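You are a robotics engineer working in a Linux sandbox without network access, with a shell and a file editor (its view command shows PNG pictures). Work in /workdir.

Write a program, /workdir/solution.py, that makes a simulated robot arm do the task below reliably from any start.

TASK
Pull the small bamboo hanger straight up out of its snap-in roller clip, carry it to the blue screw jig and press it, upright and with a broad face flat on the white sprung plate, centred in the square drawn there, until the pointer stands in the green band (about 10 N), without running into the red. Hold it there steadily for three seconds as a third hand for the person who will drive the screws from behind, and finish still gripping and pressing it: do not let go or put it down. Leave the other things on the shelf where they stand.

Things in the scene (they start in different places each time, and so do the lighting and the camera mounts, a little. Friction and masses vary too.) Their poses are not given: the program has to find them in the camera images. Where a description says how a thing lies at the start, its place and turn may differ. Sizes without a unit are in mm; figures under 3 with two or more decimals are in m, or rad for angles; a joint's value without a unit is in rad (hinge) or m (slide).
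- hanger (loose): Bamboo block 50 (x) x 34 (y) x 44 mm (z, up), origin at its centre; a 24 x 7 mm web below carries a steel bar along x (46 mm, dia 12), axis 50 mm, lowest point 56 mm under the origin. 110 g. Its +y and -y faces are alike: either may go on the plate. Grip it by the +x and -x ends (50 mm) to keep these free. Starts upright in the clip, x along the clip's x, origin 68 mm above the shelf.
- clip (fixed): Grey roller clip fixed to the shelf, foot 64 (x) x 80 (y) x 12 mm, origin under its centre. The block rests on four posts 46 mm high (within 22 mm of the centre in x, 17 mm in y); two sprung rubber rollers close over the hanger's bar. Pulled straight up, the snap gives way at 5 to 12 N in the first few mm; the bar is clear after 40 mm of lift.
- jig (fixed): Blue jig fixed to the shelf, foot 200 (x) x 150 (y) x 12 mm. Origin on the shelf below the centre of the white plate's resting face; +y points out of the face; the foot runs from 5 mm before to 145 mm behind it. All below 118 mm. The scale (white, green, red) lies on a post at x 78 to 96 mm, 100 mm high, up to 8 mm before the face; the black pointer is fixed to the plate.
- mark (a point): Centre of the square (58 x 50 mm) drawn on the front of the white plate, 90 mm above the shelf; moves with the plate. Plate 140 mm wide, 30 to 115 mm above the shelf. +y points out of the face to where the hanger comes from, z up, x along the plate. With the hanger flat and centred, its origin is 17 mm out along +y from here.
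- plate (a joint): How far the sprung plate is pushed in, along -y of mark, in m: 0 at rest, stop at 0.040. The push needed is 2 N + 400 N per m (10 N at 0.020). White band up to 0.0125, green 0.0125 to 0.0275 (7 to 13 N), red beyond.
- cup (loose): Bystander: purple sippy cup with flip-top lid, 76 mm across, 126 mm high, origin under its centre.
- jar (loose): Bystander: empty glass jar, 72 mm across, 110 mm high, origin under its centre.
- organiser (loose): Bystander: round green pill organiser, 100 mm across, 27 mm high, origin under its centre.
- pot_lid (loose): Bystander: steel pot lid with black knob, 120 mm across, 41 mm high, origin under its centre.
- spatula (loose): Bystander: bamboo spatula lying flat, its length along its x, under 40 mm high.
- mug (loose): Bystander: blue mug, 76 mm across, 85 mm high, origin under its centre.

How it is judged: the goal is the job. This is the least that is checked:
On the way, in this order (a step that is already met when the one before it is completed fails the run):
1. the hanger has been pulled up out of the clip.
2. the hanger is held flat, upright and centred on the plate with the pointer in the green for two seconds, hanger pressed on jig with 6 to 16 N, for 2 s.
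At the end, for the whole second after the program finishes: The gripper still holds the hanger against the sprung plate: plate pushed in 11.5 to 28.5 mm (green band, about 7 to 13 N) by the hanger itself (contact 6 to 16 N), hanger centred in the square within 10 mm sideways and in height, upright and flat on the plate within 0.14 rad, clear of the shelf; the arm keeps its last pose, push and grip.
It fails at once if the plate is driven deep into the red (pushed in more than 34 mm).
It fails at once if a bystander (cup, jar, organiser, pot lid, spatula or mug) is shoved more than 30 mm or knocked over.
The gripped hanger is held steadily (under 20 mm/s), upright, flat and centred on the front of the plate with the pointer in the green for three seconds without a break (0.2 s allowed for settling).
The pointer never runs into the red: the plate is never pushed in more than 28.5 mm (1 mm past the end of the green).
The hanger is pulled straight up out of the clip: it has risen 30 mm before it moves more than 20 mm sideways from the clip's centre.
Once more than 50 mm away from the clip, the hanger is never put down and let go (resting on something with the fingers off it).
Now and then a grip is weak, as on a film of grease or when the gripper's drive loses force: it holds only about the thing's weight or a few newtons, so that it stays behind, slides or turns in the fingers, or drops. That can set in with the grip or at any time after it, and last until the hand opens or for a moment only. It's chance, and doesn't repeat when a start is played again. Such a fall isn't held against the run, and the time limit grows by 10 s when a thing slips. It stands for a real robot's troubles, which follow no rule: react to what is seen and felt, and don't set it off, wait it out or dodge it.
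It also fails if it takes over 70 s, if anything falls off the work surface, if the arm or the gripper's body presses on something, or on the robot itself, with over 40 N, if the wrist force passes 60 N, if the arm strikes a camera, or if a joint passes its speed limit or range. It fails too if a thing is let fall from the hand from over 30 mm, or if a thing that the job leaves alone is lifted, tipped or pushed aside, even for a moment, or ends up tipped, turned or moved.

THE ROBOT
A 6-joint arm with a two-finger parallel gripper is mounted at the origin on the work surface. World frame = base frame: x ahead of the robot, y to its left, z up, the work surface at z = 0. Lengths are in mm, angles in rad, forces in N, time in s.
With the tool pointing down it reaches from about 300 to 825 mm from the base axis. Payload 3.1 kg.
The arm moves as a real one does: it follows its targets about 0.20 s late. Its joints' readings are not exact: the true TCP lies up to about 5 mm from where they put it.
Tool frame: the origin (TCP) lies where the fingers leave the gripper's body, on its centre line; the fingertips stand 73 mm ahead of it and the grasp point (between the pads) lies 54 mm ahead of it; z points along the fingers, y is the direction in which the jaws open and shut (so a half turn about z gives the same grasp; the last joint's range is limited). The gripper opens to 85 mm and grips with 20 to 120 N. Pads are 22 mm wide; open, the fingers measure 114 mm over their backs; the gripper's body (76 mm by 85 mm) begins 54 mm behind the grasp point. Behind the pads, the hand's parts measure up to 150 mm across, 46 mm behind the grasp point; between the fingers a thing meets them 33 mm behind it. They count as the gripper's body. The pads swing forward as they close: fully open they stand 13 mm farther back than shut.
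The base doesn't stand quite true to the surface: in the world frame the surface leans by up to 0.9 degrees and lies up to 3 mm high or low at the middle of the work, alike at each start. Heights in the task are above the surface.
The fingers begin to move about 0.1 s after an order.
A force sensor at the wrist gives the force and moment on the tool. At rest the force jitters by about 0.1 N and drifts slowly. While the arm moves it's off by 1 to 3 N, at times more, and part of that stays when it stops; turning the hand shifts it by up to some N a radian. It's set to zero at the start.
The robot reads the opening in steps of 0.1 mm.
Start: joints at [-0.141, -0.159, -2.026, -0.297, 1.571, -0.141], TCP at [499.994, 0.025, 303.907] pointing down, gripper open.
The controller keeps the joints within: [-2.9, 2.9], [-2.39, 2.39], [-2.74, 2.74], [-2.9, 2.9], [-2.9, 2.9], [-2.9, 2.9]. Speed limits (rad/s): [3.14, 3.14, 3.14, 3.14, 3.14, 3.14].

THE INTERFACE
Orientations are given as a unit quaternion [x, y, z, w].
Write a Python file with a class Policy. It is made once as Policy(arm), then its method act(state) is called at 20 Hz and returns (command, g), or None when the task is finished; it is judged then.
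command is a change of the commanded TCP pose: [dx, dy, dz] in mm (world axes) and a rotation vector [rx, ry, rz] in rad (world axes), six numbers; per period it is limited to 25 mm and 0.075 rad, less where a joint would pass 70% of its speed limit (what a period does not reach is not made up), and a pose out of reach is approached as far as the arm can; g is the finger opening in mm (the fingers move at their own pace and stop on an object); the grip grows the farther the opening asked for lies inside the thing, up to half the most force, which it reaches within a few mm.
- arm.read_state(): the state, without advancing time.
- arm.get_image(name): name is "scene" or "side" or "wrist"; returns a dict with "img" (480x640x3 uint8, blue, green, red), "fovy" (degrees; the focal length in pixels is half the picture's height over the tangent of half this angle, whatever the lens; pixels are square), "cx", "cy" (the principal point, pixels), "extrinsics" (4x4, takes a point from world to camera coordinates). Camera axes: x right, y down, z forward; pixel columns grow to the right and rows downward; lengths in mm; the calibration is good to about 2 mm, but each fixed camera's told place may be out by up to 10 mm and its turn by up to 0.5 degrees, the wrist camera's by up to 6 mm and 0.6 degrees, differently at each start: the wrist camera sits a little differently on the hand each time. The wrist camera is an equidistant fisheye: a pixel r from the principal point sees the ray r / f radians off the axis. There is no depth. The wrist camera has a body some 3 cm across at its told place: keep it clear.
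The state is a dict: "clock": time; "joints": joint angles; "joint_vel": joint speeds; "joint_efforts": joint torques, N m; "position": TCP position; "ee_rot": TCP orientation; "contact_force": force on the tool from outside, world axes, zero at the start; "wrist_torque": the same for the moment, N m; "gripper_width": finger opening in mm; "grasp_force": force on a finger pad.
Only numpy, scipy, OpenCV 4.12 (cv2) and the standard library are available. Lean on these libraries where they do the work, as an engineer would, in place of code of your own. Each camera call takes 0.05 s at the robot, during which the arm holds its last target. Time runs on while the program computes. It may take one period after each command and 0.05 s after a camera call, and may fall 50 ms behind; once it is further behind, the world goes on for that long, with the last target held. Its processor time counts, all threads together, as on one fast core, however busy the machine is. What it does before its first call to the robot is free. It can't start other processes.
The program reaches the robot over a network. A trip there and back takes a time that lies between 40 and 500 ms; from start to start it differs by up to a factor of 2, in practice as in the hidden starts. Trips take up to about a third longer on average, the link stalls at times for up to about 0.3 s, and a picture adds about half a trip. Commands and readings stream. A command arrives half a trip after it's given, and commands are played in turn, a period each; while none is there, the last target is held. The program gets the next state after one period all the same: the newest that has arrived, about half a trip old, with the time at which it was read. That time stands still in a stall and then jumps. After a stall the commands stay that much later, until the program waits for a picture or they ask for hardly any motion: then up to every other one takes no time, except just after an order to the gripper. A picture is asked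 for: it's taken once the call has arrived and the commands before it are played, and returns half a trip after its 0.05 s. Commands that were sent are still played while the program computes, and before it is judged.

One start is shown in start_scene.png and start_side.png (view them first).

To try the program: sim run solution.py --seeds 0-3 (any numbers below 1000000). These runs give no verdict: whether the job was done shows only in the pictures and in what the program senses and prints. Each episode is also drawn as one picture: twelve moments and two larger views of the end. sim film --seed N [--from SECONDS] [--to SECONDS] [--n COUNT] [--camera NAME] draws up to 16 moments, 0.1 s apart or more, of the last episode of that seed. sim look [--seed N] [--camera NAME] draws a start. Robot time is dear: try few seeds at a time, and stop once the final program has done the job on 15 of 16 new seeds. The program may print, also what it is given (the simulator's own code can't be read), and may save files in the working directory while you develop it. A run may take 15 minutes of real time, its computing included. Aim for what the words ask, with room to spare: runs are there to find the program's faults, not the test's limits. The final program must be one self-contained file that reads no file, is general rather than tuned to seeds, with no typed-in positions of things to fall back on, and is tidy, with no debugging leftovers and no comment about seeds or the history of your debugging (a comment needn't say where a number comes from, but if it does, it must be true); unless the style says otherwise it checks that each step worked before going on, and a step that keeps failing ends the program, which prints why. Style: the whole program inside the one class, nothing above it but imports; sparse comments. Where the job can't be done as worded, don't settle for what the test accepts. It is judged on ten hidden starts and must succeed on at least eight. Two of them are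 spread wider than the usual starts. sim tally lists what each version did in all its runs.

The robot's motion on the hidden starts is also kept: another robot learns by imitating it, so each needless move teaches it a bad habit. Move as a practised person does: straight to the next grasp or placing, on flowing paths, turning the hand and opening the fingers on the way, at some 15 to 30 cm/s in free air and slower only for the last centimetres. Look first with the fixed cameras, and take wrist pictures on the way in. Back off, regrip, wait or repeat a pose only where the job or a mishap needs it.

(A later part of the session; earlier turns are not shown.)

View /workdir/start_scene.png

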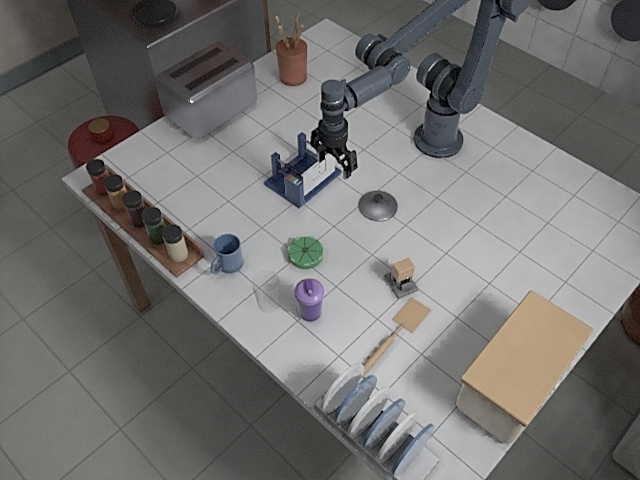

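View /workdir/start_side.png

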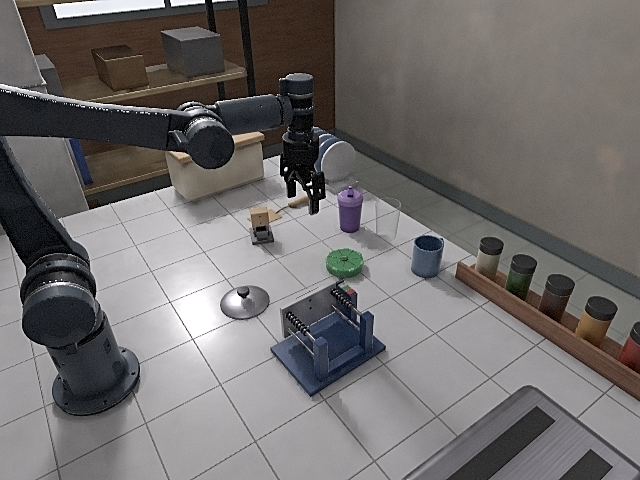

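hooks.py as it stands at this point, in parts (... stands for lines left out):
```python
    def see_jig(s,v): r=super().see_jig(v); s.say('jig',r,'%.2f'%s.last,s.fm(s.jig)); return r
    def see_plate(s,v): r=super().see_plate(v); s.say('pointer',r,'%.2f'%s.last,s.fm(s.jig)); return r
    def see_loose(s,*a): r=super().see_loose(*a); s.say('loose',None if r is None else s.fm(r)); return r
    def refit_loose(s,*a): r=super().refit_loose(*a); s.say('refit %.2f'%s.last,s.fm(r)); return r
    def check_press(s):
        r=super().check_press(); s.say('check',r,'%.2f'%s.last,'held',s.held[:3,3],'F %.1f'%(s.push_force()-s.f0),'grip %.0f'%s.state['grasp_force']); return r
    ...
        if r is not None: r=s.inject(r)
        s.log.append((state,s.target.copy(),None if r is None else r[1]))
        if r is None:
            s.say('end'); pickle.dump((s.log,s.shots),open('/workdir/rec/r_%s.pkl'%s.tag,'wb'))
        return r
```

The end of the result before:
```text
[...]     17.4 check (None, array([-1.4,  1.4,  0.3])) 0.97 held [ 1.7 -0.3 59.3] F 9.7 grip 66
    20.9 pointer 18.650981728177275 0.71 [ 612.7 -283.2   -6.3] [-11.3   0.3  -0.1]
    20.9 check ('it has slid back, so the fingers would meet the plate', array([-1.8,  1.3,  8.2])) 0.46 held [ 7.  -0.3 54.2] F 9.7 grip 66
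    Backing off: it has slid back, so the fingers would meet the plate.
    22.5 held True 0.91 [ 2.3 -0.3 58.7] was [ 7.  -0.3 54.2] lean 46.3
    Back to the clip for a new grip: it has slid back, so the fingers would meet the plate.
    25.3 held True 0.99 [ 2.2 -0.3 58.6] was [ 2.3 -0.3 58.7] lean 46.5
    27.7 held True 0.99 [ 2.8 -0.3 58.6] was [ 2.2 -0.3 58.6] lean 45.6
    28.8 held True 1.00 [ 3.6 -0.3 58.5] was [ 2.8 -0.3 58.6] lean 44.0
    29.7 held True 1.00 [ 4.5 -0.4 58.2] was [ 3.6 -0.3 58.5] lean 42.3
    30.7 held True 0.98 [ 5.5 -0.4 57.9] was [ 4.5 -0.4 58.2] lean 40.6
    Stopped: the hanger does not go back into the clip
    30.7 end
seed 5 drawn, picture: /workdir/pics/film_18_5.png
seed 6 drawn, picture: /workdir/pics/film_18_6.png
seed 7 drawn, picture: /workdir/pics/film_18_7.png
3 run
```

```bash
cd /workdir; python3 ov.py 464_207; cp pics/z.png pics/za.png; python3 ov.py 590_264; cp pics/z.png pics/zb.png; python3 ov.py 498_344; python3 tl.py 464_207 10.5 23 4
```

View /workdir/pics/za.png

View /workdir/pics/zb.png

View /workdir/pics/z.png

```text
10.72 [488.7 -17.2  67.2] [-56.4  44.7] [490.7 -21.9  70.6] F [ 4.6 -3.9 -1.4] g 68 85.0 0.0 q6 0.47
10.91 [477.7   0.8  51.4] [-56.3  45.3] [491.  -21.2  70.3] F [ 4.2 -3.9 -1.3] g 68 85.0 0.0 q6 0.47
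11.12 [465.8  19.4  32.5] [-56.2  45.6] [490.8 -19.1  68.8] F [ 5.3 -4.3 -0.7] g 68 68.0 0.0 q6 0.47
11.31 [457.7  31.4  18.4] [-56.2  45.7] [481.8  -5.5  56.1] F [ 4.6 -3.2 -1.8] g 68 68.0 0.0 q6 0.48
11.51 [455.4  34.9  14.3] [-56.2  45.7] [470.3  12.9  38.9] F [ 4.5 -3.7 -1.8] g 68 68.0 0.0 q6 0.49
11.72 [455.4  35.   14.2] [-56.2  45.7] [460.8  27.4  23.4] F [ 4.2 -4.2 -1.4] g 68 68.0 0.0 q6 0.51
11.90 [455.4  35.   14.2] [-56.2  45.7] [456.7  33.2  16.5] F [ 4.5 -4.2 -1.6] g 40 68.0 0.0 q6 0.51
12.12 [455.4  35.   14.2] [-56.2  45.7] [455.7  34.6  14.6] F [ 4.9 -4.  -1.4] g 40 65.5 0.0 q6 0.52
12.30 [455.4  35.   14.6] [-56.2  45.7] [455.9  34.8  14.6] F [ 4.2 -3.5 -0.6] g 40 49.3 63.8 q6 0.52
12.50 [455.4  35.   23.6] [-56.2  45.7] [455.9  34.8  14.6] F [ 4.3 -4.   0.2] g 40 49.3 63.7 q6 0.52
12.72 [455.4  35.   52.9] [-56.2  45.7] [455.9  34.8  14.6] F [ 4.2 -4.1  0.2] g 40 49.3 63.7 q6 0.52
12.91 [455.4  35.   87.9] [-56.2  45.7] [452.7  35.8  16.7] F [ 4.5 -4.  -4.4] g 40 49.3 63.7 q6 0.52
13.12 [455.1  34.2 121.6] [-56.5  45.1] [451.8  36.3  40.3] F [ 4.8 -3.4 -3.9] g 40 49.3 63.7 q6 0.52
13.32 [450.2  21.7 135.5] [-60.9  36.4] [452.4  36.2  73.1] F [ 4.7 -3.5 -3.5] g 40 49.3 63.7 q6 0.52
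13.49 [442.2   0.9 135.2] [-68.3  21.9] [452.9  36.  102.8] F [ 4.9 -4.3 -2.3] g 40 49.3 63.7 q6 0.52
13.72 [434.  -20.1 134.7] [-75.7   7.2] [451.6  27.9 129.5] F [ 4.6 -4.  -2.9] g 40 49.3 63.4 q6 0.61
13.92 [425.9 -41.  134.2] [-83.1  -7.4] [444.5   8.8 132.9] F [ 3.8 -3.7 -1.7] g 40 49.3 63.4 q6 0.79
14.10 [417.7 -62.  133.6] [-90.6 -22. ] [437.  -10.5 132.3] F [ 2.3 -1.4 -1.7] g 40 49.3 63.4 q6 0.97
14.32 [409.7 -82.8 133.1] [-98.  -36.6] [427.9 -33.2 131.3] F [ 3.6 -1.3 -1.4] g 40 49.3 63.4 q6 1.18
14.52 [404.8 -95.3 132.8] [-102.4  -45.3] [420.3 -52.4 132.5] F [ 2.8  0.4 -2.1] g 40 49.3 63.4 q6 1.38
15.22 [404.9 -94.2 132.7] [-102.7  -45.8] [403.6 -94.5 132. ] F [ 3.7  0.9 -4.1] g 40 49.3 63.4 q6 1.83
15.42 [410.7 -63.  131. ] [-103.1  -45.6] [404.2 -95.4 132.4] F [ 4.2  1.  -4.3] g 40 49.3 63.4 q6 1.83
15.61 [420.4 -11.1 128.1] [-103.9  -45.2] [404.4 -95.5 132.5] F [ 3.9  0.9 -4.3] g 40 49.3 63.4 q6 1.83
15.80 [430.2  41.2 125.2] [-104.7  -44.8] [407.5 -81.5 132. ] F [ 4.1 -0.6 -4.6] g 40 49.3 63.4 q6 1.88
16.02 [440.   93.5 122.3] [-105.4  -44.4] [417.3 -36.2 129.4] F [ 4.   0.5 -4. ] g 40 49.3 63.4 q6 2.02
16.19 [449.8 145.8 119.4] [-106.2  -44. ] [426.   8. 127.] F [ 4.2  0.4 -5. ] g 40 49.3 63.4 q6 2.14
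16.41 [458.5 192.5 116.8] [-106.9  -43.6] [436.5  64.3 124. ] F [ 4.3 -0.1 -3.5] g 40 49.3 63.4 q6 2.27
16.61 [460.8 204.6 116.1] [-107.1  -43.5] [446.3 116.5 121.1] F [ 5.   0.4 -5. ] g 40 49.3 63.4 q6 2.37
17.22 [460.8 204.6 112.5] [-107.1  -43.6] [460.7 203.3 116.1] F [ 4.7  0.6 -4.1] g 40 49.3 63.4 q6 2.51
17.43 [460.7 204.6  99.4] [-107.  -44.] [461.9 202.1 116.1] F [ 4.2  0.7 -3.7] g 40 49.3 63.4 q6 2.51
17.62 [460.7 204.7  90.4] [-107.  -44.] [461.1 203.6 112.9] F [ 3.9  0.4 -4. ] g 40 49.3 63.4 q6 2.51
17.81 [460.7 204.7  83.5] [-107.  -44.] [462.  205.6 103.6] F [ 3.9  0.6 -4.4] g 40 49.3 63.4 q6 2.52
18.02 [460.7 204.7  76.6] [-107.  -44.] [461.2 204.7  93. ] F [ 3.8 -1.5 -0.3] g 40 49.3 63.4 q6 2.52
18.21 [460.7 204.7  69.7] [-107.  -44.] [461.4 203.   86.1] F [ 2.5 -4.5 -2.7] g 40 49.3 63.2 q6 2.51
18.40 [460.7 204.7  62.8] [-107.  -44.] [461.5 203.   79.5] F [ 3.  -4.5 -2.6] g 40 49.3 63.2 q6 2.51
18.62 [460.7 204.7  56.6] [-107.  -44.] [461.7 202.9  72.4] F [ 2.9 -5.6 -0.4] g 40 49.3 63.2 q6 2.51
18.81 [460.7 204.7  55. ] [-107.  -44.] [461.5 202.9  65.6] F [ 3.3 -5.  -2.5] g 40 49.3 63.3 q6 2.51
19.01 [460.7 204.7  55. ] [-107.  -44.] [462.6 202.8  61.5] F [-5.9 -8.6 18.6] g 40 49.3 64.3 q6 2.52
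19.57 [460.7 204.7  55. ] [-107.  -44.] [464.6 202.7  61.2] F [-11.9 -13.4  35.2] g 40 49.4 65.1 q6 2.51
19.77 [460.8 204.9  55. ] [-107.   -43.7] [464.6 202.7  61.2] F [-11.9 -13.5  35.3] g 40 49.4 65.1 q6 2.51
19.98 [460.8 204.9  55. ] [-107.1  -43.7] [464.7 202.7  61.2] F [-12.6 -13.8  37. ] g 40 49.4 65.2 q6 2.51
20.14 [460.8 204.9  55. ] [-107.1  -43.7] [464.8 202.7  61.2] F [-15.4 -14.7  43.9] g 40 49.4 65.5 q6 2.51
20.73 [460.8 204.9  55. ] [-107.   -43.7] [465.1 202.7  61.1] F [-15.9 -16.   47.1] g 40 49.4 65.9 q6 2.51
20.93 [460.7 204.9  54.9] [-107.   -43.7] [465.1 202.7  61.2] F [-15.7 -15.8  47.1] g 40 49.4 65.9 q6 2.51
21.13 [460.7 204.9  54.9] [-107.   -43.7] [465.1 202.7  61.2] F [-15.8 -16.   47.2] g 40 49.4 65.9 q6 2.51
21.66 [460.7 204.9  54.9] [-107.   -43.7] [465.2 202.7  61.1] F [-16.7 -16.3  50.1] g 40 49.4 66.0 q6 2.51
21.88 [460.7 204.9  54.9] [-107.1  -43.6] [465.2 202.7  61.1] F [-16.8 -16.2  50.2] g 40 49.4 66.0 q6 2.51
22.10 [460.7 204.9  54.9] [-107.1  -43.6] [465.2 202.7  61.1] F [-16.7 -16.2  50.1] g 40 49.4 66.0 q6 2.51
22.31 [460.7 204.9  54.9] [-107.1  -43.6] [465.2 202.7  61.1] F [-16.6 -16.2  50.1] g 40 49.4 66.0 q6 2.51
```

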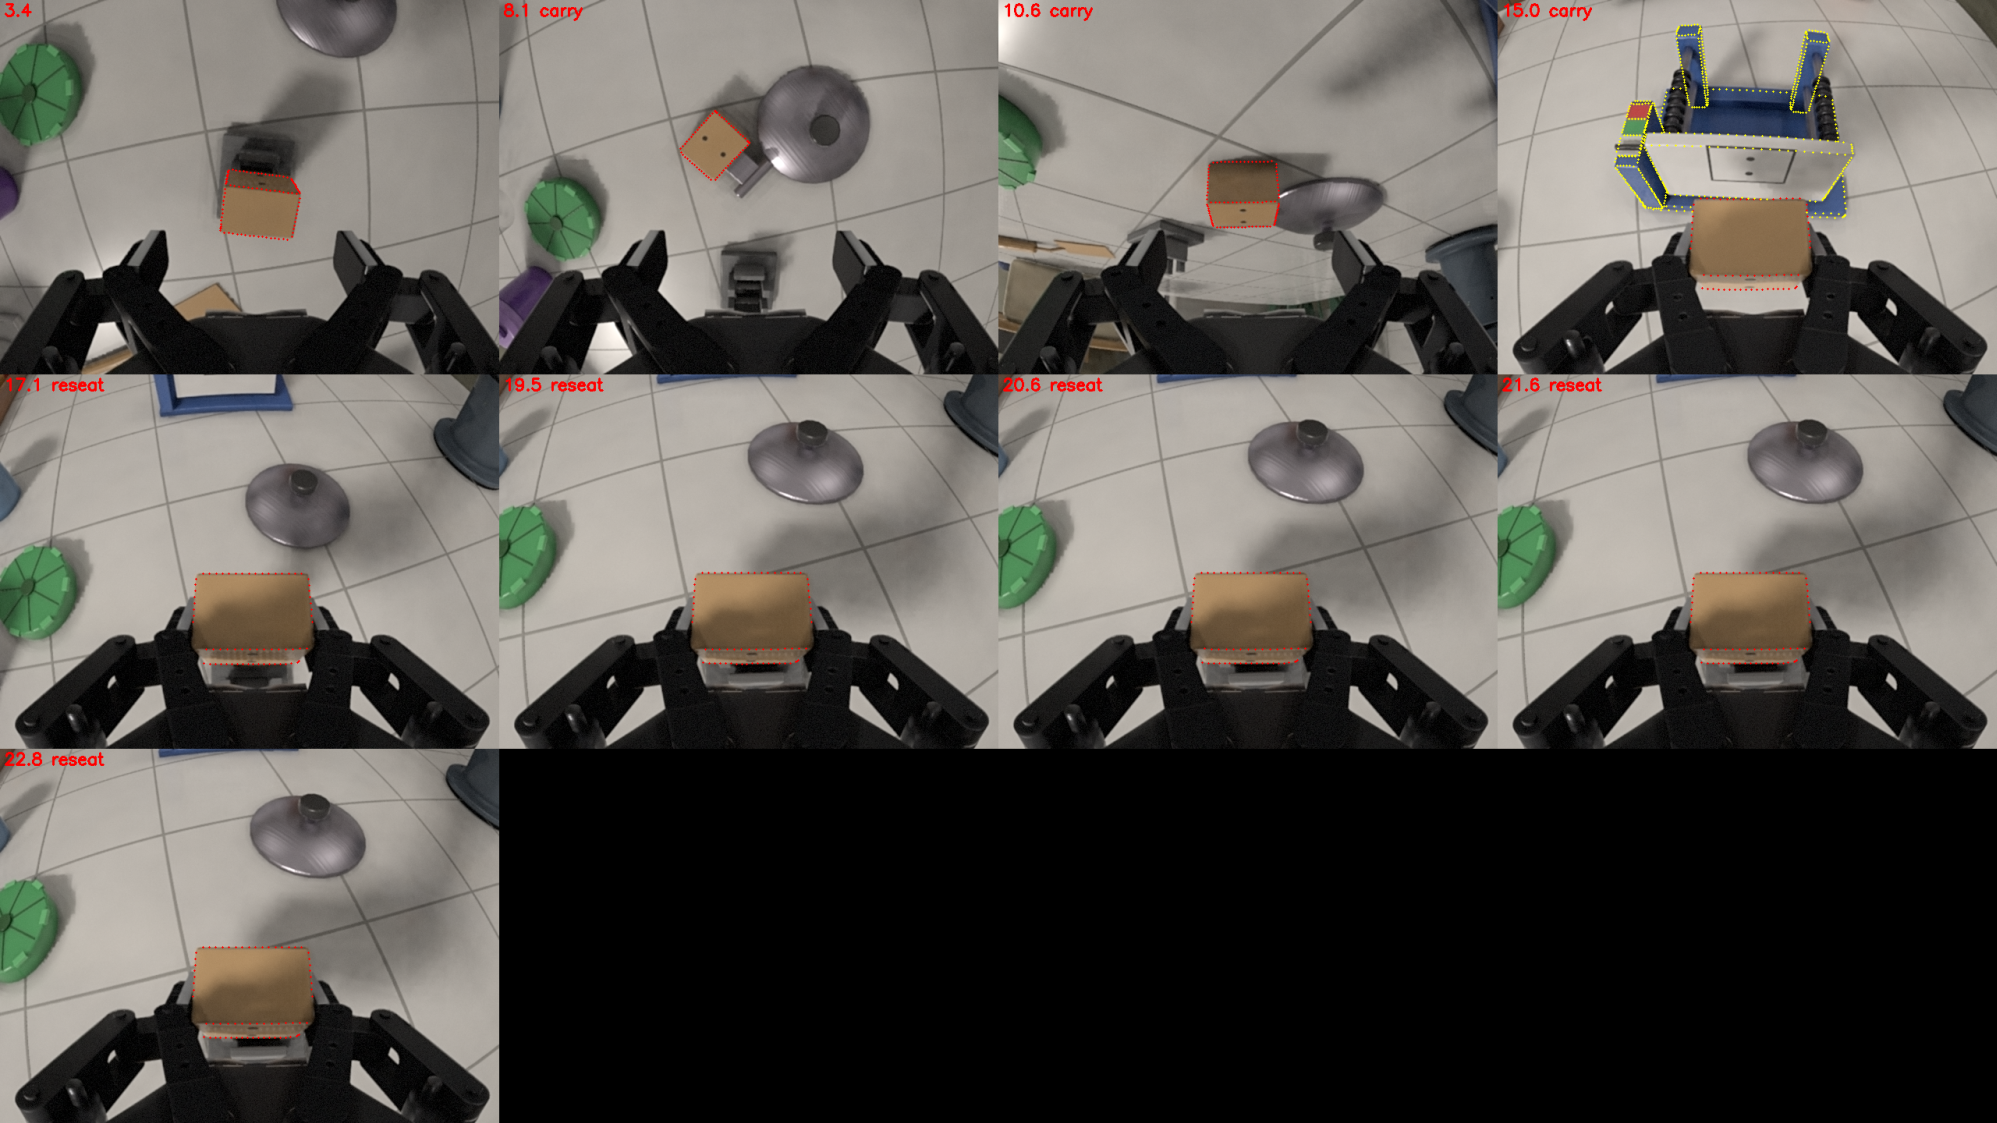

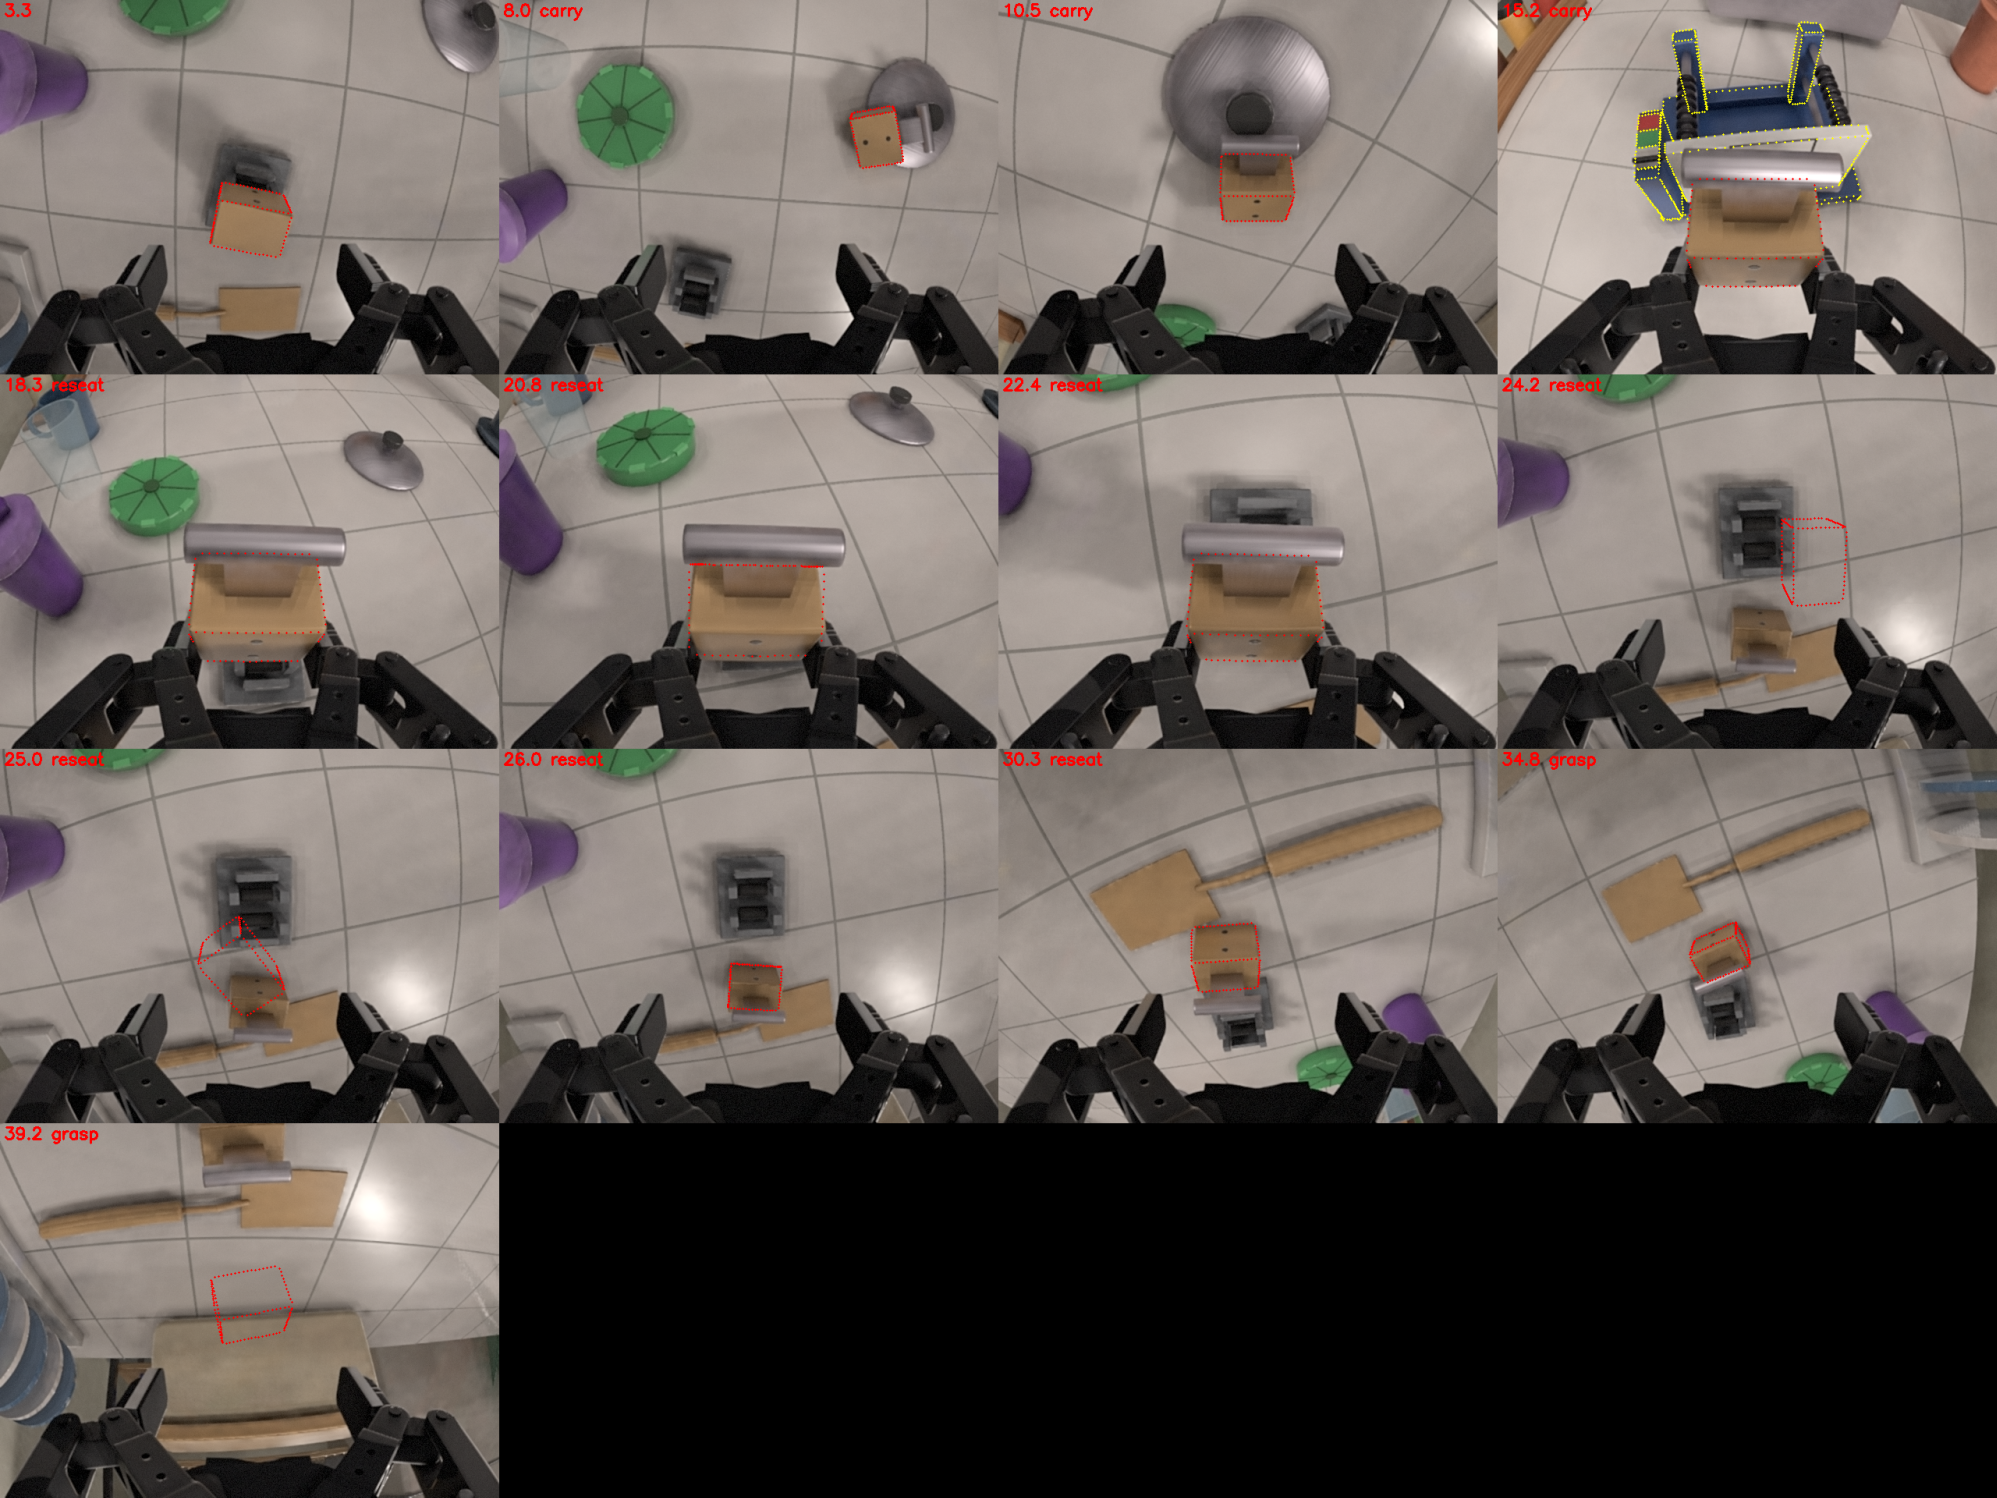

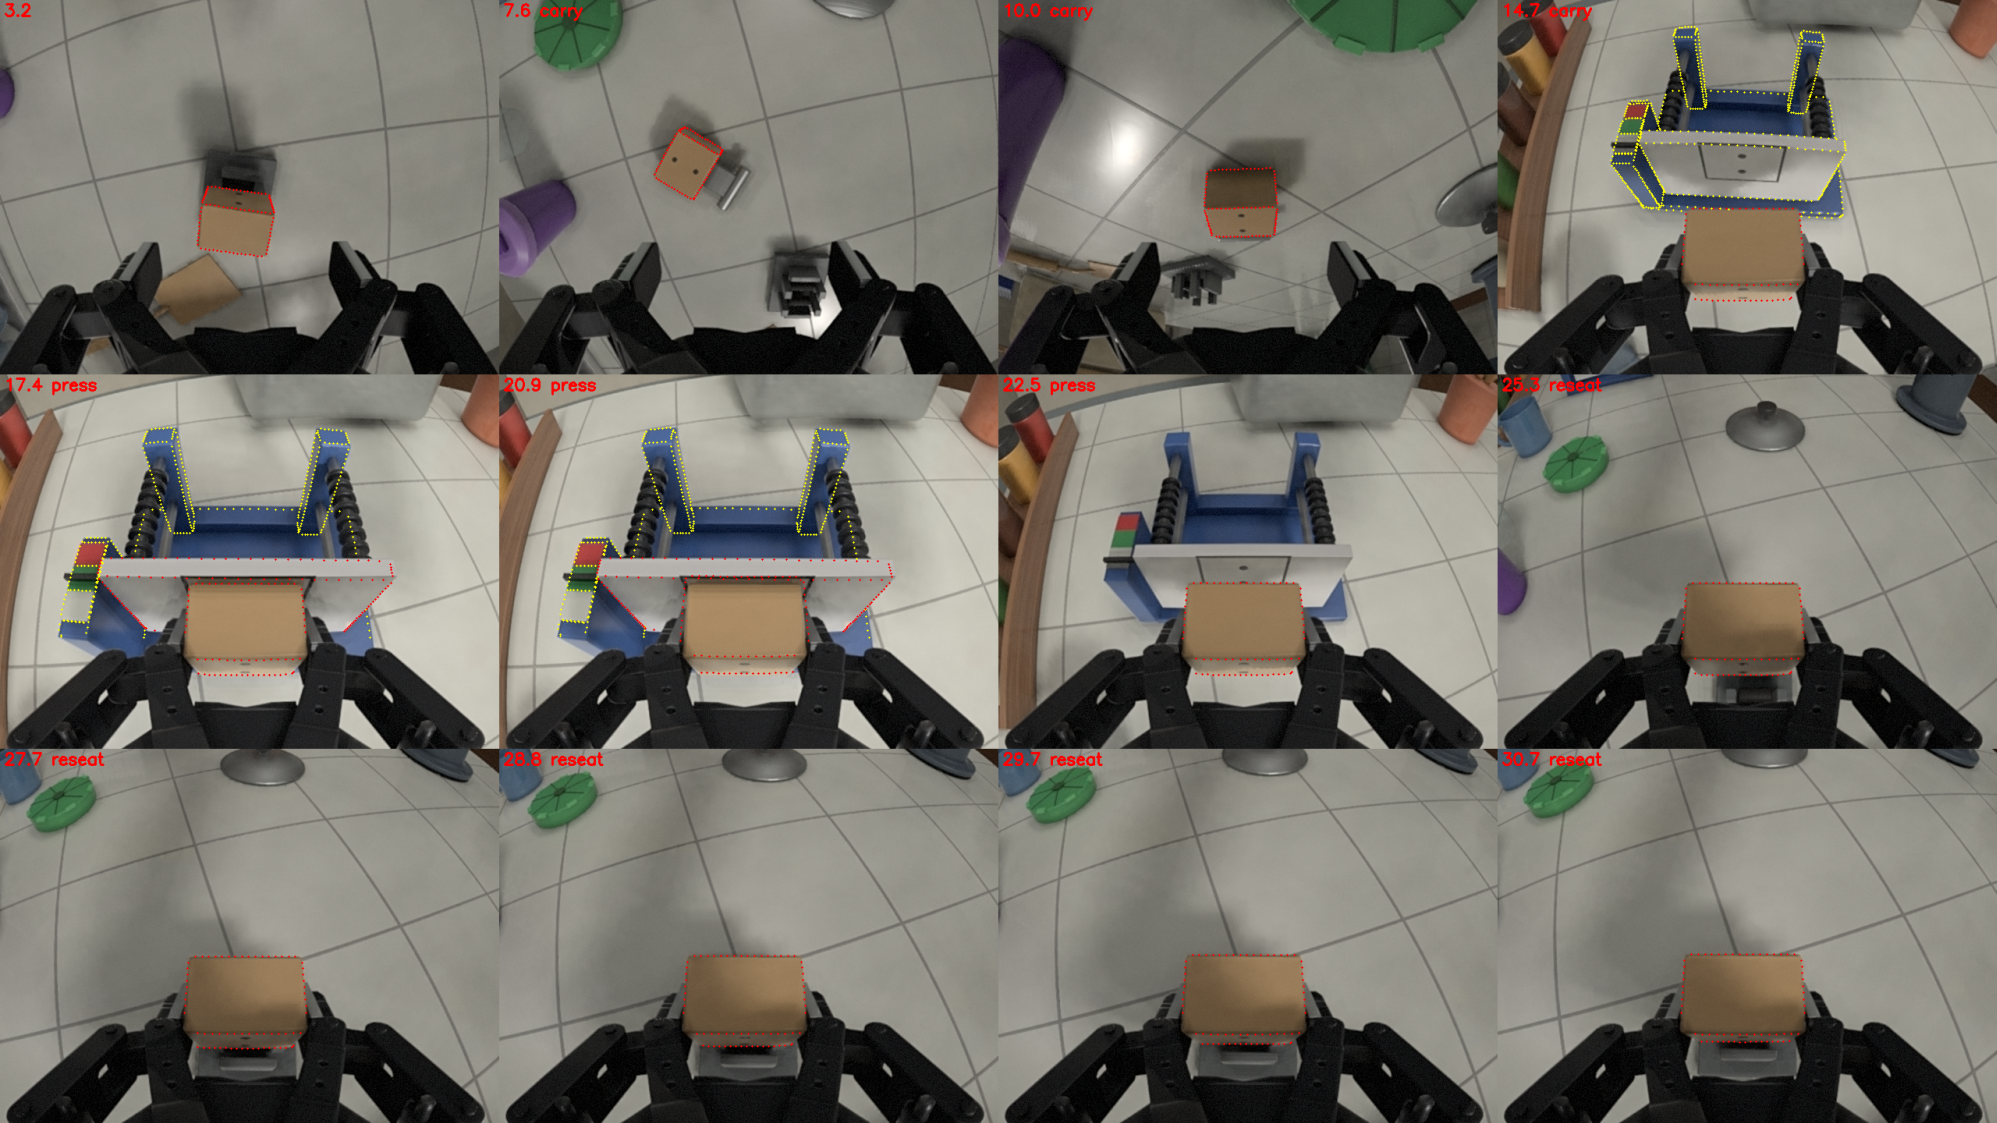

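```bash
cd /workdir; python3 - <<'E'
s=open('solution.py').read()
def rep(a,b,n=1):
    global s
    assert s.count(a)>=1,a
    s=s.replace(a,b)
def between(a,b,new):
    global s
    i=s.index(a);j=s.index(b,i);s=s[:i]+new+s[j:]
rep('    HANGER = BLOCK + [(-12, 12, -3.5, 3.5, -45, -22, -0.4), (-23, 23, -5, 5, -55, -45, -0.4)]','    STEM = [(-12, 12, -3.5, 3.5, -45, -22, 0), (-23, 23, -5, 5, -55.5, -44.5, 0)]')
between('    def job(self','    def look_around','''    def job(self):
        self.look_around()
        lost_at = None
        for _ in range(self.TRIES):
            try:
                hanger = (yield from self.find_in_clip()) if lost_at is None else None
                if hanger is None:
                    hanger = yield from self.find_fallen(self.seat[:3, 3] if lost_at is None else lost_at)
                lost_at = None
                yield from self.grasp(hanger)
                trouble = (yield from self.carry(hanger)) or (yield from self.press())
                if not trouble:
                    return
                print(f"Taking the hanger back to the clip for a new grip: {trouble}.")
                yield from self.back_off()
                yield from self.reseat()
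            except self.Lost:
                print("The hanger is not in the fingers: going to take it again.")
                place = self.grasp_point()
                lost_at = place if np.linalg.norm((place - self.seat[:3, 3])[:2]) > 30 else None
                self.grip_width = self.held = None
                yield from self.back_off()
                self.opening = 85
        raise self.Failed(f"no lasting hold on the hanger in {self.TRIES} tries")

''')
between('        for _ in range(3):\n            hanger = self.see_loose','        raise self.Failed("the hanger cannot be found','''        for _ in range(3):
            hanger = self.see_loose(self.wrist_view(), place, floor)
            if hanger is None:
                change = self.find_change(floor)
                place = place if change is None else change
            else:
                over = self.short_of(self.choose_grasp(hanger)[0], 85)
                yield from self.move((over + (0, 0, 40, 0, 0), 250), (over, 150))
                place, hanger = hanger[:3, 3], self.refit_loose(self.wrist_view(), hanger)
                if hanger is not None:
                    return hanger
            other_yaw = self.target[3] - np.copysign(0.6, self.target[3])
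            yield from self.move(*self.way_to(np.r_[place[:2], floor + 185, other_yaw, 0]))
''')
rep('self.opening = width + 18','self.opening = width + 16')
between('        start = self.target\n','        if self.grip_width < 45','''        free = self.short_of(self.target, 8 + 30 * abs(self.target[4]))
        beside_jig = self.apply(np.linalg.inv(self.jig), free[:3])[1] < 60
        top = free + (0, 0, max(67, self.seat[2, 3] + 67 - hanger[2, 3]) + 55 * beside_jig, 0, 0)
        legs = [(free, 60), (top, 180)]
''')
rep('''        if (yield from self.move(*legs, (self.at_plate(38, 45), 270), stop=lambda: self.weak() and np.linalg.norm((self.target - top)[:2]) < 25)):
''','''        if beside_jig:
            legs.append((self.at_plate(38, 110), 200))
        legs.append((self.at_plate(38, 45), 270))
        if (yield from self.move(*legs, stop=lambda: self.weak() and np.linalg.norm((self.target - top)[:2]) < 25)):
''')
rep('yield from self.move((self.at_plate(38, 45), 270))','yield from self.move(*legs[2:])')
rep('lambda: abs(self.push_force() - force) > 2)','lambda: self.weak() or abs(self.push_force() - force) > 2)')
between('    def back_off','    # ---------------------------------------------------------------- grips','''    def back_off(self):
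        """Draws the hand away from the plate, if it is there."""
        x, y, z = self.apply(np.linalg.inv(self.jig), self.target[:3])
        if abs(x) < 70 and -30 < y < 45 and 70 < z < 130:
            out = np.r_[self.jig[:3, 1], 0, 0]
            yield from self.move((self.target + max(28 - y, 0) * out, 70),
                                 (self.target + (55 - y) * out + (0, 0, 45, 0, 0), 150))

    def reseat(self):
        """Snaps the hanger back into the clip, the only place where it may be let go."""
        clip = self.seat if self.clip is None else self.clip
        yield from self.move(*self.way_to(self.at_clip(clip, 65)))
        for _ in range(5):
            view = self.wrist_view()
            self.see_held(view)
            height = (view["tool"] @ self.held)[2, 3] - clip[2, 3]
            if height < 9:
                self.grip_width, self.held, self.opening = None, None, 85
                yield from self.wait(1.5, lambda: self.state["gripper_width"] > 60)
                return
            zero = self.state["contact_force"][2]
            legs = [(self.at_clip(clip, 42), 80)] if height > 45 else []
            if (yield from self.move(*legs, (self.at_clip(clip, 4), 30), stop=lambda: self.state["contact_force"][2] - zero > 18)):
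                yield from self.move((np.r_[self.target[:2], self.grasp_point()[2], self.target[3:]], 100))
            yield from self.wait(0.3)
        raise self.Failed("the hanger does not go back into the clip")

''')
rep('''    def push_force''','''    def at_clip(self, clip, above):
        goals = [self.hand_for(self.moved(T, (0, 0, above)) @ np.linalg.inv(self.held)) for T in self.turns(clip, (0, np.pi))]
        return min((goal for goal in goals if goal is not None), key=lambda goal: abs(goal[3] - self.target[3]))

    def push_force''')
rep('''    def hand_for''','''    def grasp_point(self):
        return self.apply(self.measured(), np.array([0, 0, self.GRASP_POINT]))

    def hand_for''')
between('            yaw = np.arctan2(-hanger[0','        if not options','''            yaw = np.arctan2(sign * hanger[0, across], -sign * hanger[1, across])
            tilt = np.arctan2(hanger[:2, 2] @ (np.cos(yaw), np.sin(yaw)), hanger[2, 2])
            for rank, most in enumerate((0.6, 0.75, 0.45, 0.3, 0.85)):
                pitch = np.clip(tilt, -most, most) * (abs(tilt) > 0.06)
                lean = tilt - pitch
                turned = self.tool(np.r_[hanger[:3, 3], yaw, pitch])
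                goal = self.hand_for(turned @ self.pose((-2, 0, -7 - 6 * abs(np.sin(lean)))))
                if goal is not None and abs(lean) < 1.3 and self.clears_jig(goal):
                    turning = abs(goal[3] - self.target[3]) + abs(goal[3] - self.at_jig_yaw())
                    options.append((turning + rank + 20 * (lean < -0.1), goal))
''')
rep('not -0.15 < lean < 1.3 or','not -0.15 < lean < 1.4 or')
between('        guesses = [self.moved(hanger, (0, slide','        self.held = np.linalg.inv(tool) @ hanger','''        unmoved, share = self.fit(view, self.BLOCK, hanger, (0, 1, 1, 0, 0, 0), (4, 3), screens)
        if share > 0.6 and slide < 2.5:
            hanger = unmoved
        else:
            guesses = [self.moved(hanger, (0, max(slide, 0), z)) for z in range(-24, 13, 3)]
            score, hanger = self.search(view, self.BLOCK, "wood", guesses, np.zeros((1, 3)), 6, screens)[0]
            if score < 0.5:
                return "it cannot be made out on the plate", None
            hanger = self.fit(view, self.BLOCK, hanger, (0, 0.1, 3, 0, 0, 0), (6, 3), screens)[0]
''')
between('    def see_loose','    def see_held','''    def see_loose(self, view, place, floor):
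        """The hanger near the place, in whatever way it has come to lie."""
        tips = [(a, 0, 0) for a in (0, 0.5, 1.05, np.pi / 2)] + [(0, np.pi / 2, 0)]
        eye, hand, found = np.linalg.inv(view["E"])[:3, 3], self.hand_screens(view), []
        for spot in self.spots([view], "wood", floor + 20, 50, 3):
            if np.linalg.norm((spot - place)[:2]) > 250:
                continue
            centres = [eye + (spot - eye) * (floor + h - eye[2]) / (spot[2] - eye[2]) for h in (20, 45, 75)]
            centres = centres[:1] + [c for c in centres[1:] if np.linalg.norm((c - self.seat[:3, 3])[:2]) < 60]
            guesses = [T for centre in centres for tip in tips
                       for T in self.turns(self.pose(centre, tip), np.arange(0, 2 * np.pi, np.pi / 8))]
            found += self.search(view, self.BLOCK, "wood", guesses, self.grid((12, 12, 0), 3), 8)[:8]
        best = (0, None)
        for _, guess in sorted(found, key=lambda f: -f[0])[:12]:
            hanger, share = self.fit(view, self.BLOCK, guess, (10, 10, 8, 0.2, 0.2, 0.2), (8, 5, 3, 3), hand)
            score = self.search(view, self.BLOCK, "wood", [hanger], np.zeros((1, 3)), 8, hand)[0][0]
            if share > 0.6 and score > 0.6 and share + score > best[0]:
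                best = (share + score, hanger)
        if best[1] is None:
            return None
        return max((best[1], best[1] @ self.pose(rotvec=(np.pi, 0, 0))), key=lambda T: self.stem_evidence(view, T))

    def stem_evidence(self, view, hanger):
        """Positive where the web's and the bar's edges show as this pose would have them, negative where they do not."""
        screens = self.hand_screens(view) + [(self.BLOCK, hanger)]
        share = self.fit(view, self.STEM, hanger, (0.5, 0.5, 0.5, 0.02, 0.02, 0.02), (4, 3), screens)[1]
        return (share - 0.4) * len(self.edges(view, self.STEM, hanger, screens)[0])

    def refit_loose(self, view, hanger):
        guess = self.search(view, self.BLOCK, "wood", [hanger], self.grid((15, 15, 12), 3), 8)[0][1]
        hanger, share = self.fit(view, self.BLOCK, guess, (6, 6, 6, 0.1, 0.1, 0.1), (12, 6, 3, 3), self.hand_screens(view))
        return hanger if share > 0.6 else None

''')
rep('held, share = max(fits + [(held, share)], key=lambda f: f[1])','held, share = max(fits + [(held, share + 0.1)], key=lambda f: f[1])')
open('solution.py','w').write(s)
h=open('hooks.py').read()
h=h.replace("s.say('refit %.2f'%s.last,s.fm(r))","s.say('refit %.2f'%s.last,r is not None and s.fm(r))")
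h=h.replace("    def check_press","    def stem_evidence(s,*a): r=super().stem_evidence(*a); s.say('stem %.0f %.2f'%(r,s.last)); return r\n    def check_press")
open('hooks.py','w').write(h)
E
cat > t4.py <<'E'
import pickle,sys,numpy as np,cv2,time
from solution import *
np.set_printoptions(precision=1,suppress=True,linewidth=170)
P=Policy(None);ims=[]
for f,ts in (('464_207',[8.1]),('590_264',[8.0,10.5,24.2,26.0,30.3,34.8,3.3]),('498_344',[7.6,10.0,3.2])):
    log,shots=pickle.load(open('rec/r_%s.pkl'%f,'rb'))
    for t in ts:
        s=min(shots[3:],key=lambda s:abs(s['state']['clock']-t)); v=dict(P.develop(s['shot'],True),E=s['E'],tool=s['tool']);P.state=s['state'];P.seat=s['seat'];P.jig=s['jig'];P.mount=s['mount'];P.shoulder_offset=70
        t0=time.time();H=P.see_loose(v,P.grasp_point(),-12); im=s['shot']['img'].copy()
        if H is not None:
            print(f,t,H[:3,3],H[:3,2],P.stem_evidence(v,H),P.stem_evidence(v,H@P.pose(rotvec=(np.pi,0,0))),time.time()-t0)
            for u in P.project(v,P.apply(H,P.edges(v,P.BLOCK+P.STEM,H)[0])): cv2.circle(im,tuple(np.round(u).astype(int)),1,(0,0,255),-1)
        else: print(f,t,None)
        ims.append(im)
ims.append(im*0)
cv2.imwrite('pics/z.png',np.vstack([np.hstack(ims[i:i+3]) for i in range(0,12,3)]))
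E
OMP_NUM_THREADS=1 python3 t4.py
```

View /workdir/pics/z.png

```text
464_207 8.1 [455.4  32.8   2.9] [ 0.6 -0.8 -0. ] 41.2 -24.800000000000004 1.306497573852539
590_264 8.0 [407.2  70.1   7.8] [ 0.8  0.3 -0.5] 58.0 -27.8 1.2432591915130615
590_264 10.5 [413.3  70.7   8.4] [ 0.9  0.4 -0.1] -14.800000000000004 -24.0 1.1660056114196777
590_264 24.2 [595.7 347.5   8.6] [0.2 0.8 0.5] -17.400000000000002 -18.395454545454548 2.548053503036499
590_264 26.0 [595.8 347.4   7.7] [-0.2 -0.8 -0.5] -10.800000000000002 -27.8 2.3883509635925293
590_264 30.3 [594.5 340.8   9.1] [-0. -0. -1.] 28.000000000000004 6.419512195121952 2.913163185119629
590_264 34.8 [602.5 325.5   3.6] [ 0.  -0.1 -1. ] 0.9999999999999953 -8.0 2.2592928409576416
590_264 3.3 [580.  257.5  54.2] [-0.  0.  1.] -0.0 -17.261538461538464 3.488287925720215
498_344 7.6 [580.2 170.1   1.4] [ 0.7 -0.7 -0. ] 19.2 -25.800000000000004 1.3021125793457031
498_344 10.0 [576.8 171.6   8.9] [ 0.7 -0.7  0. ] 9.600000000000001 -22.74893617021277 1.4146332740783691
498_344 3.2 [505.1 340.6  57.4] [-0.3 -0.8 -0.5] -1.6 -21.800000000000004 3.480983018875122
```

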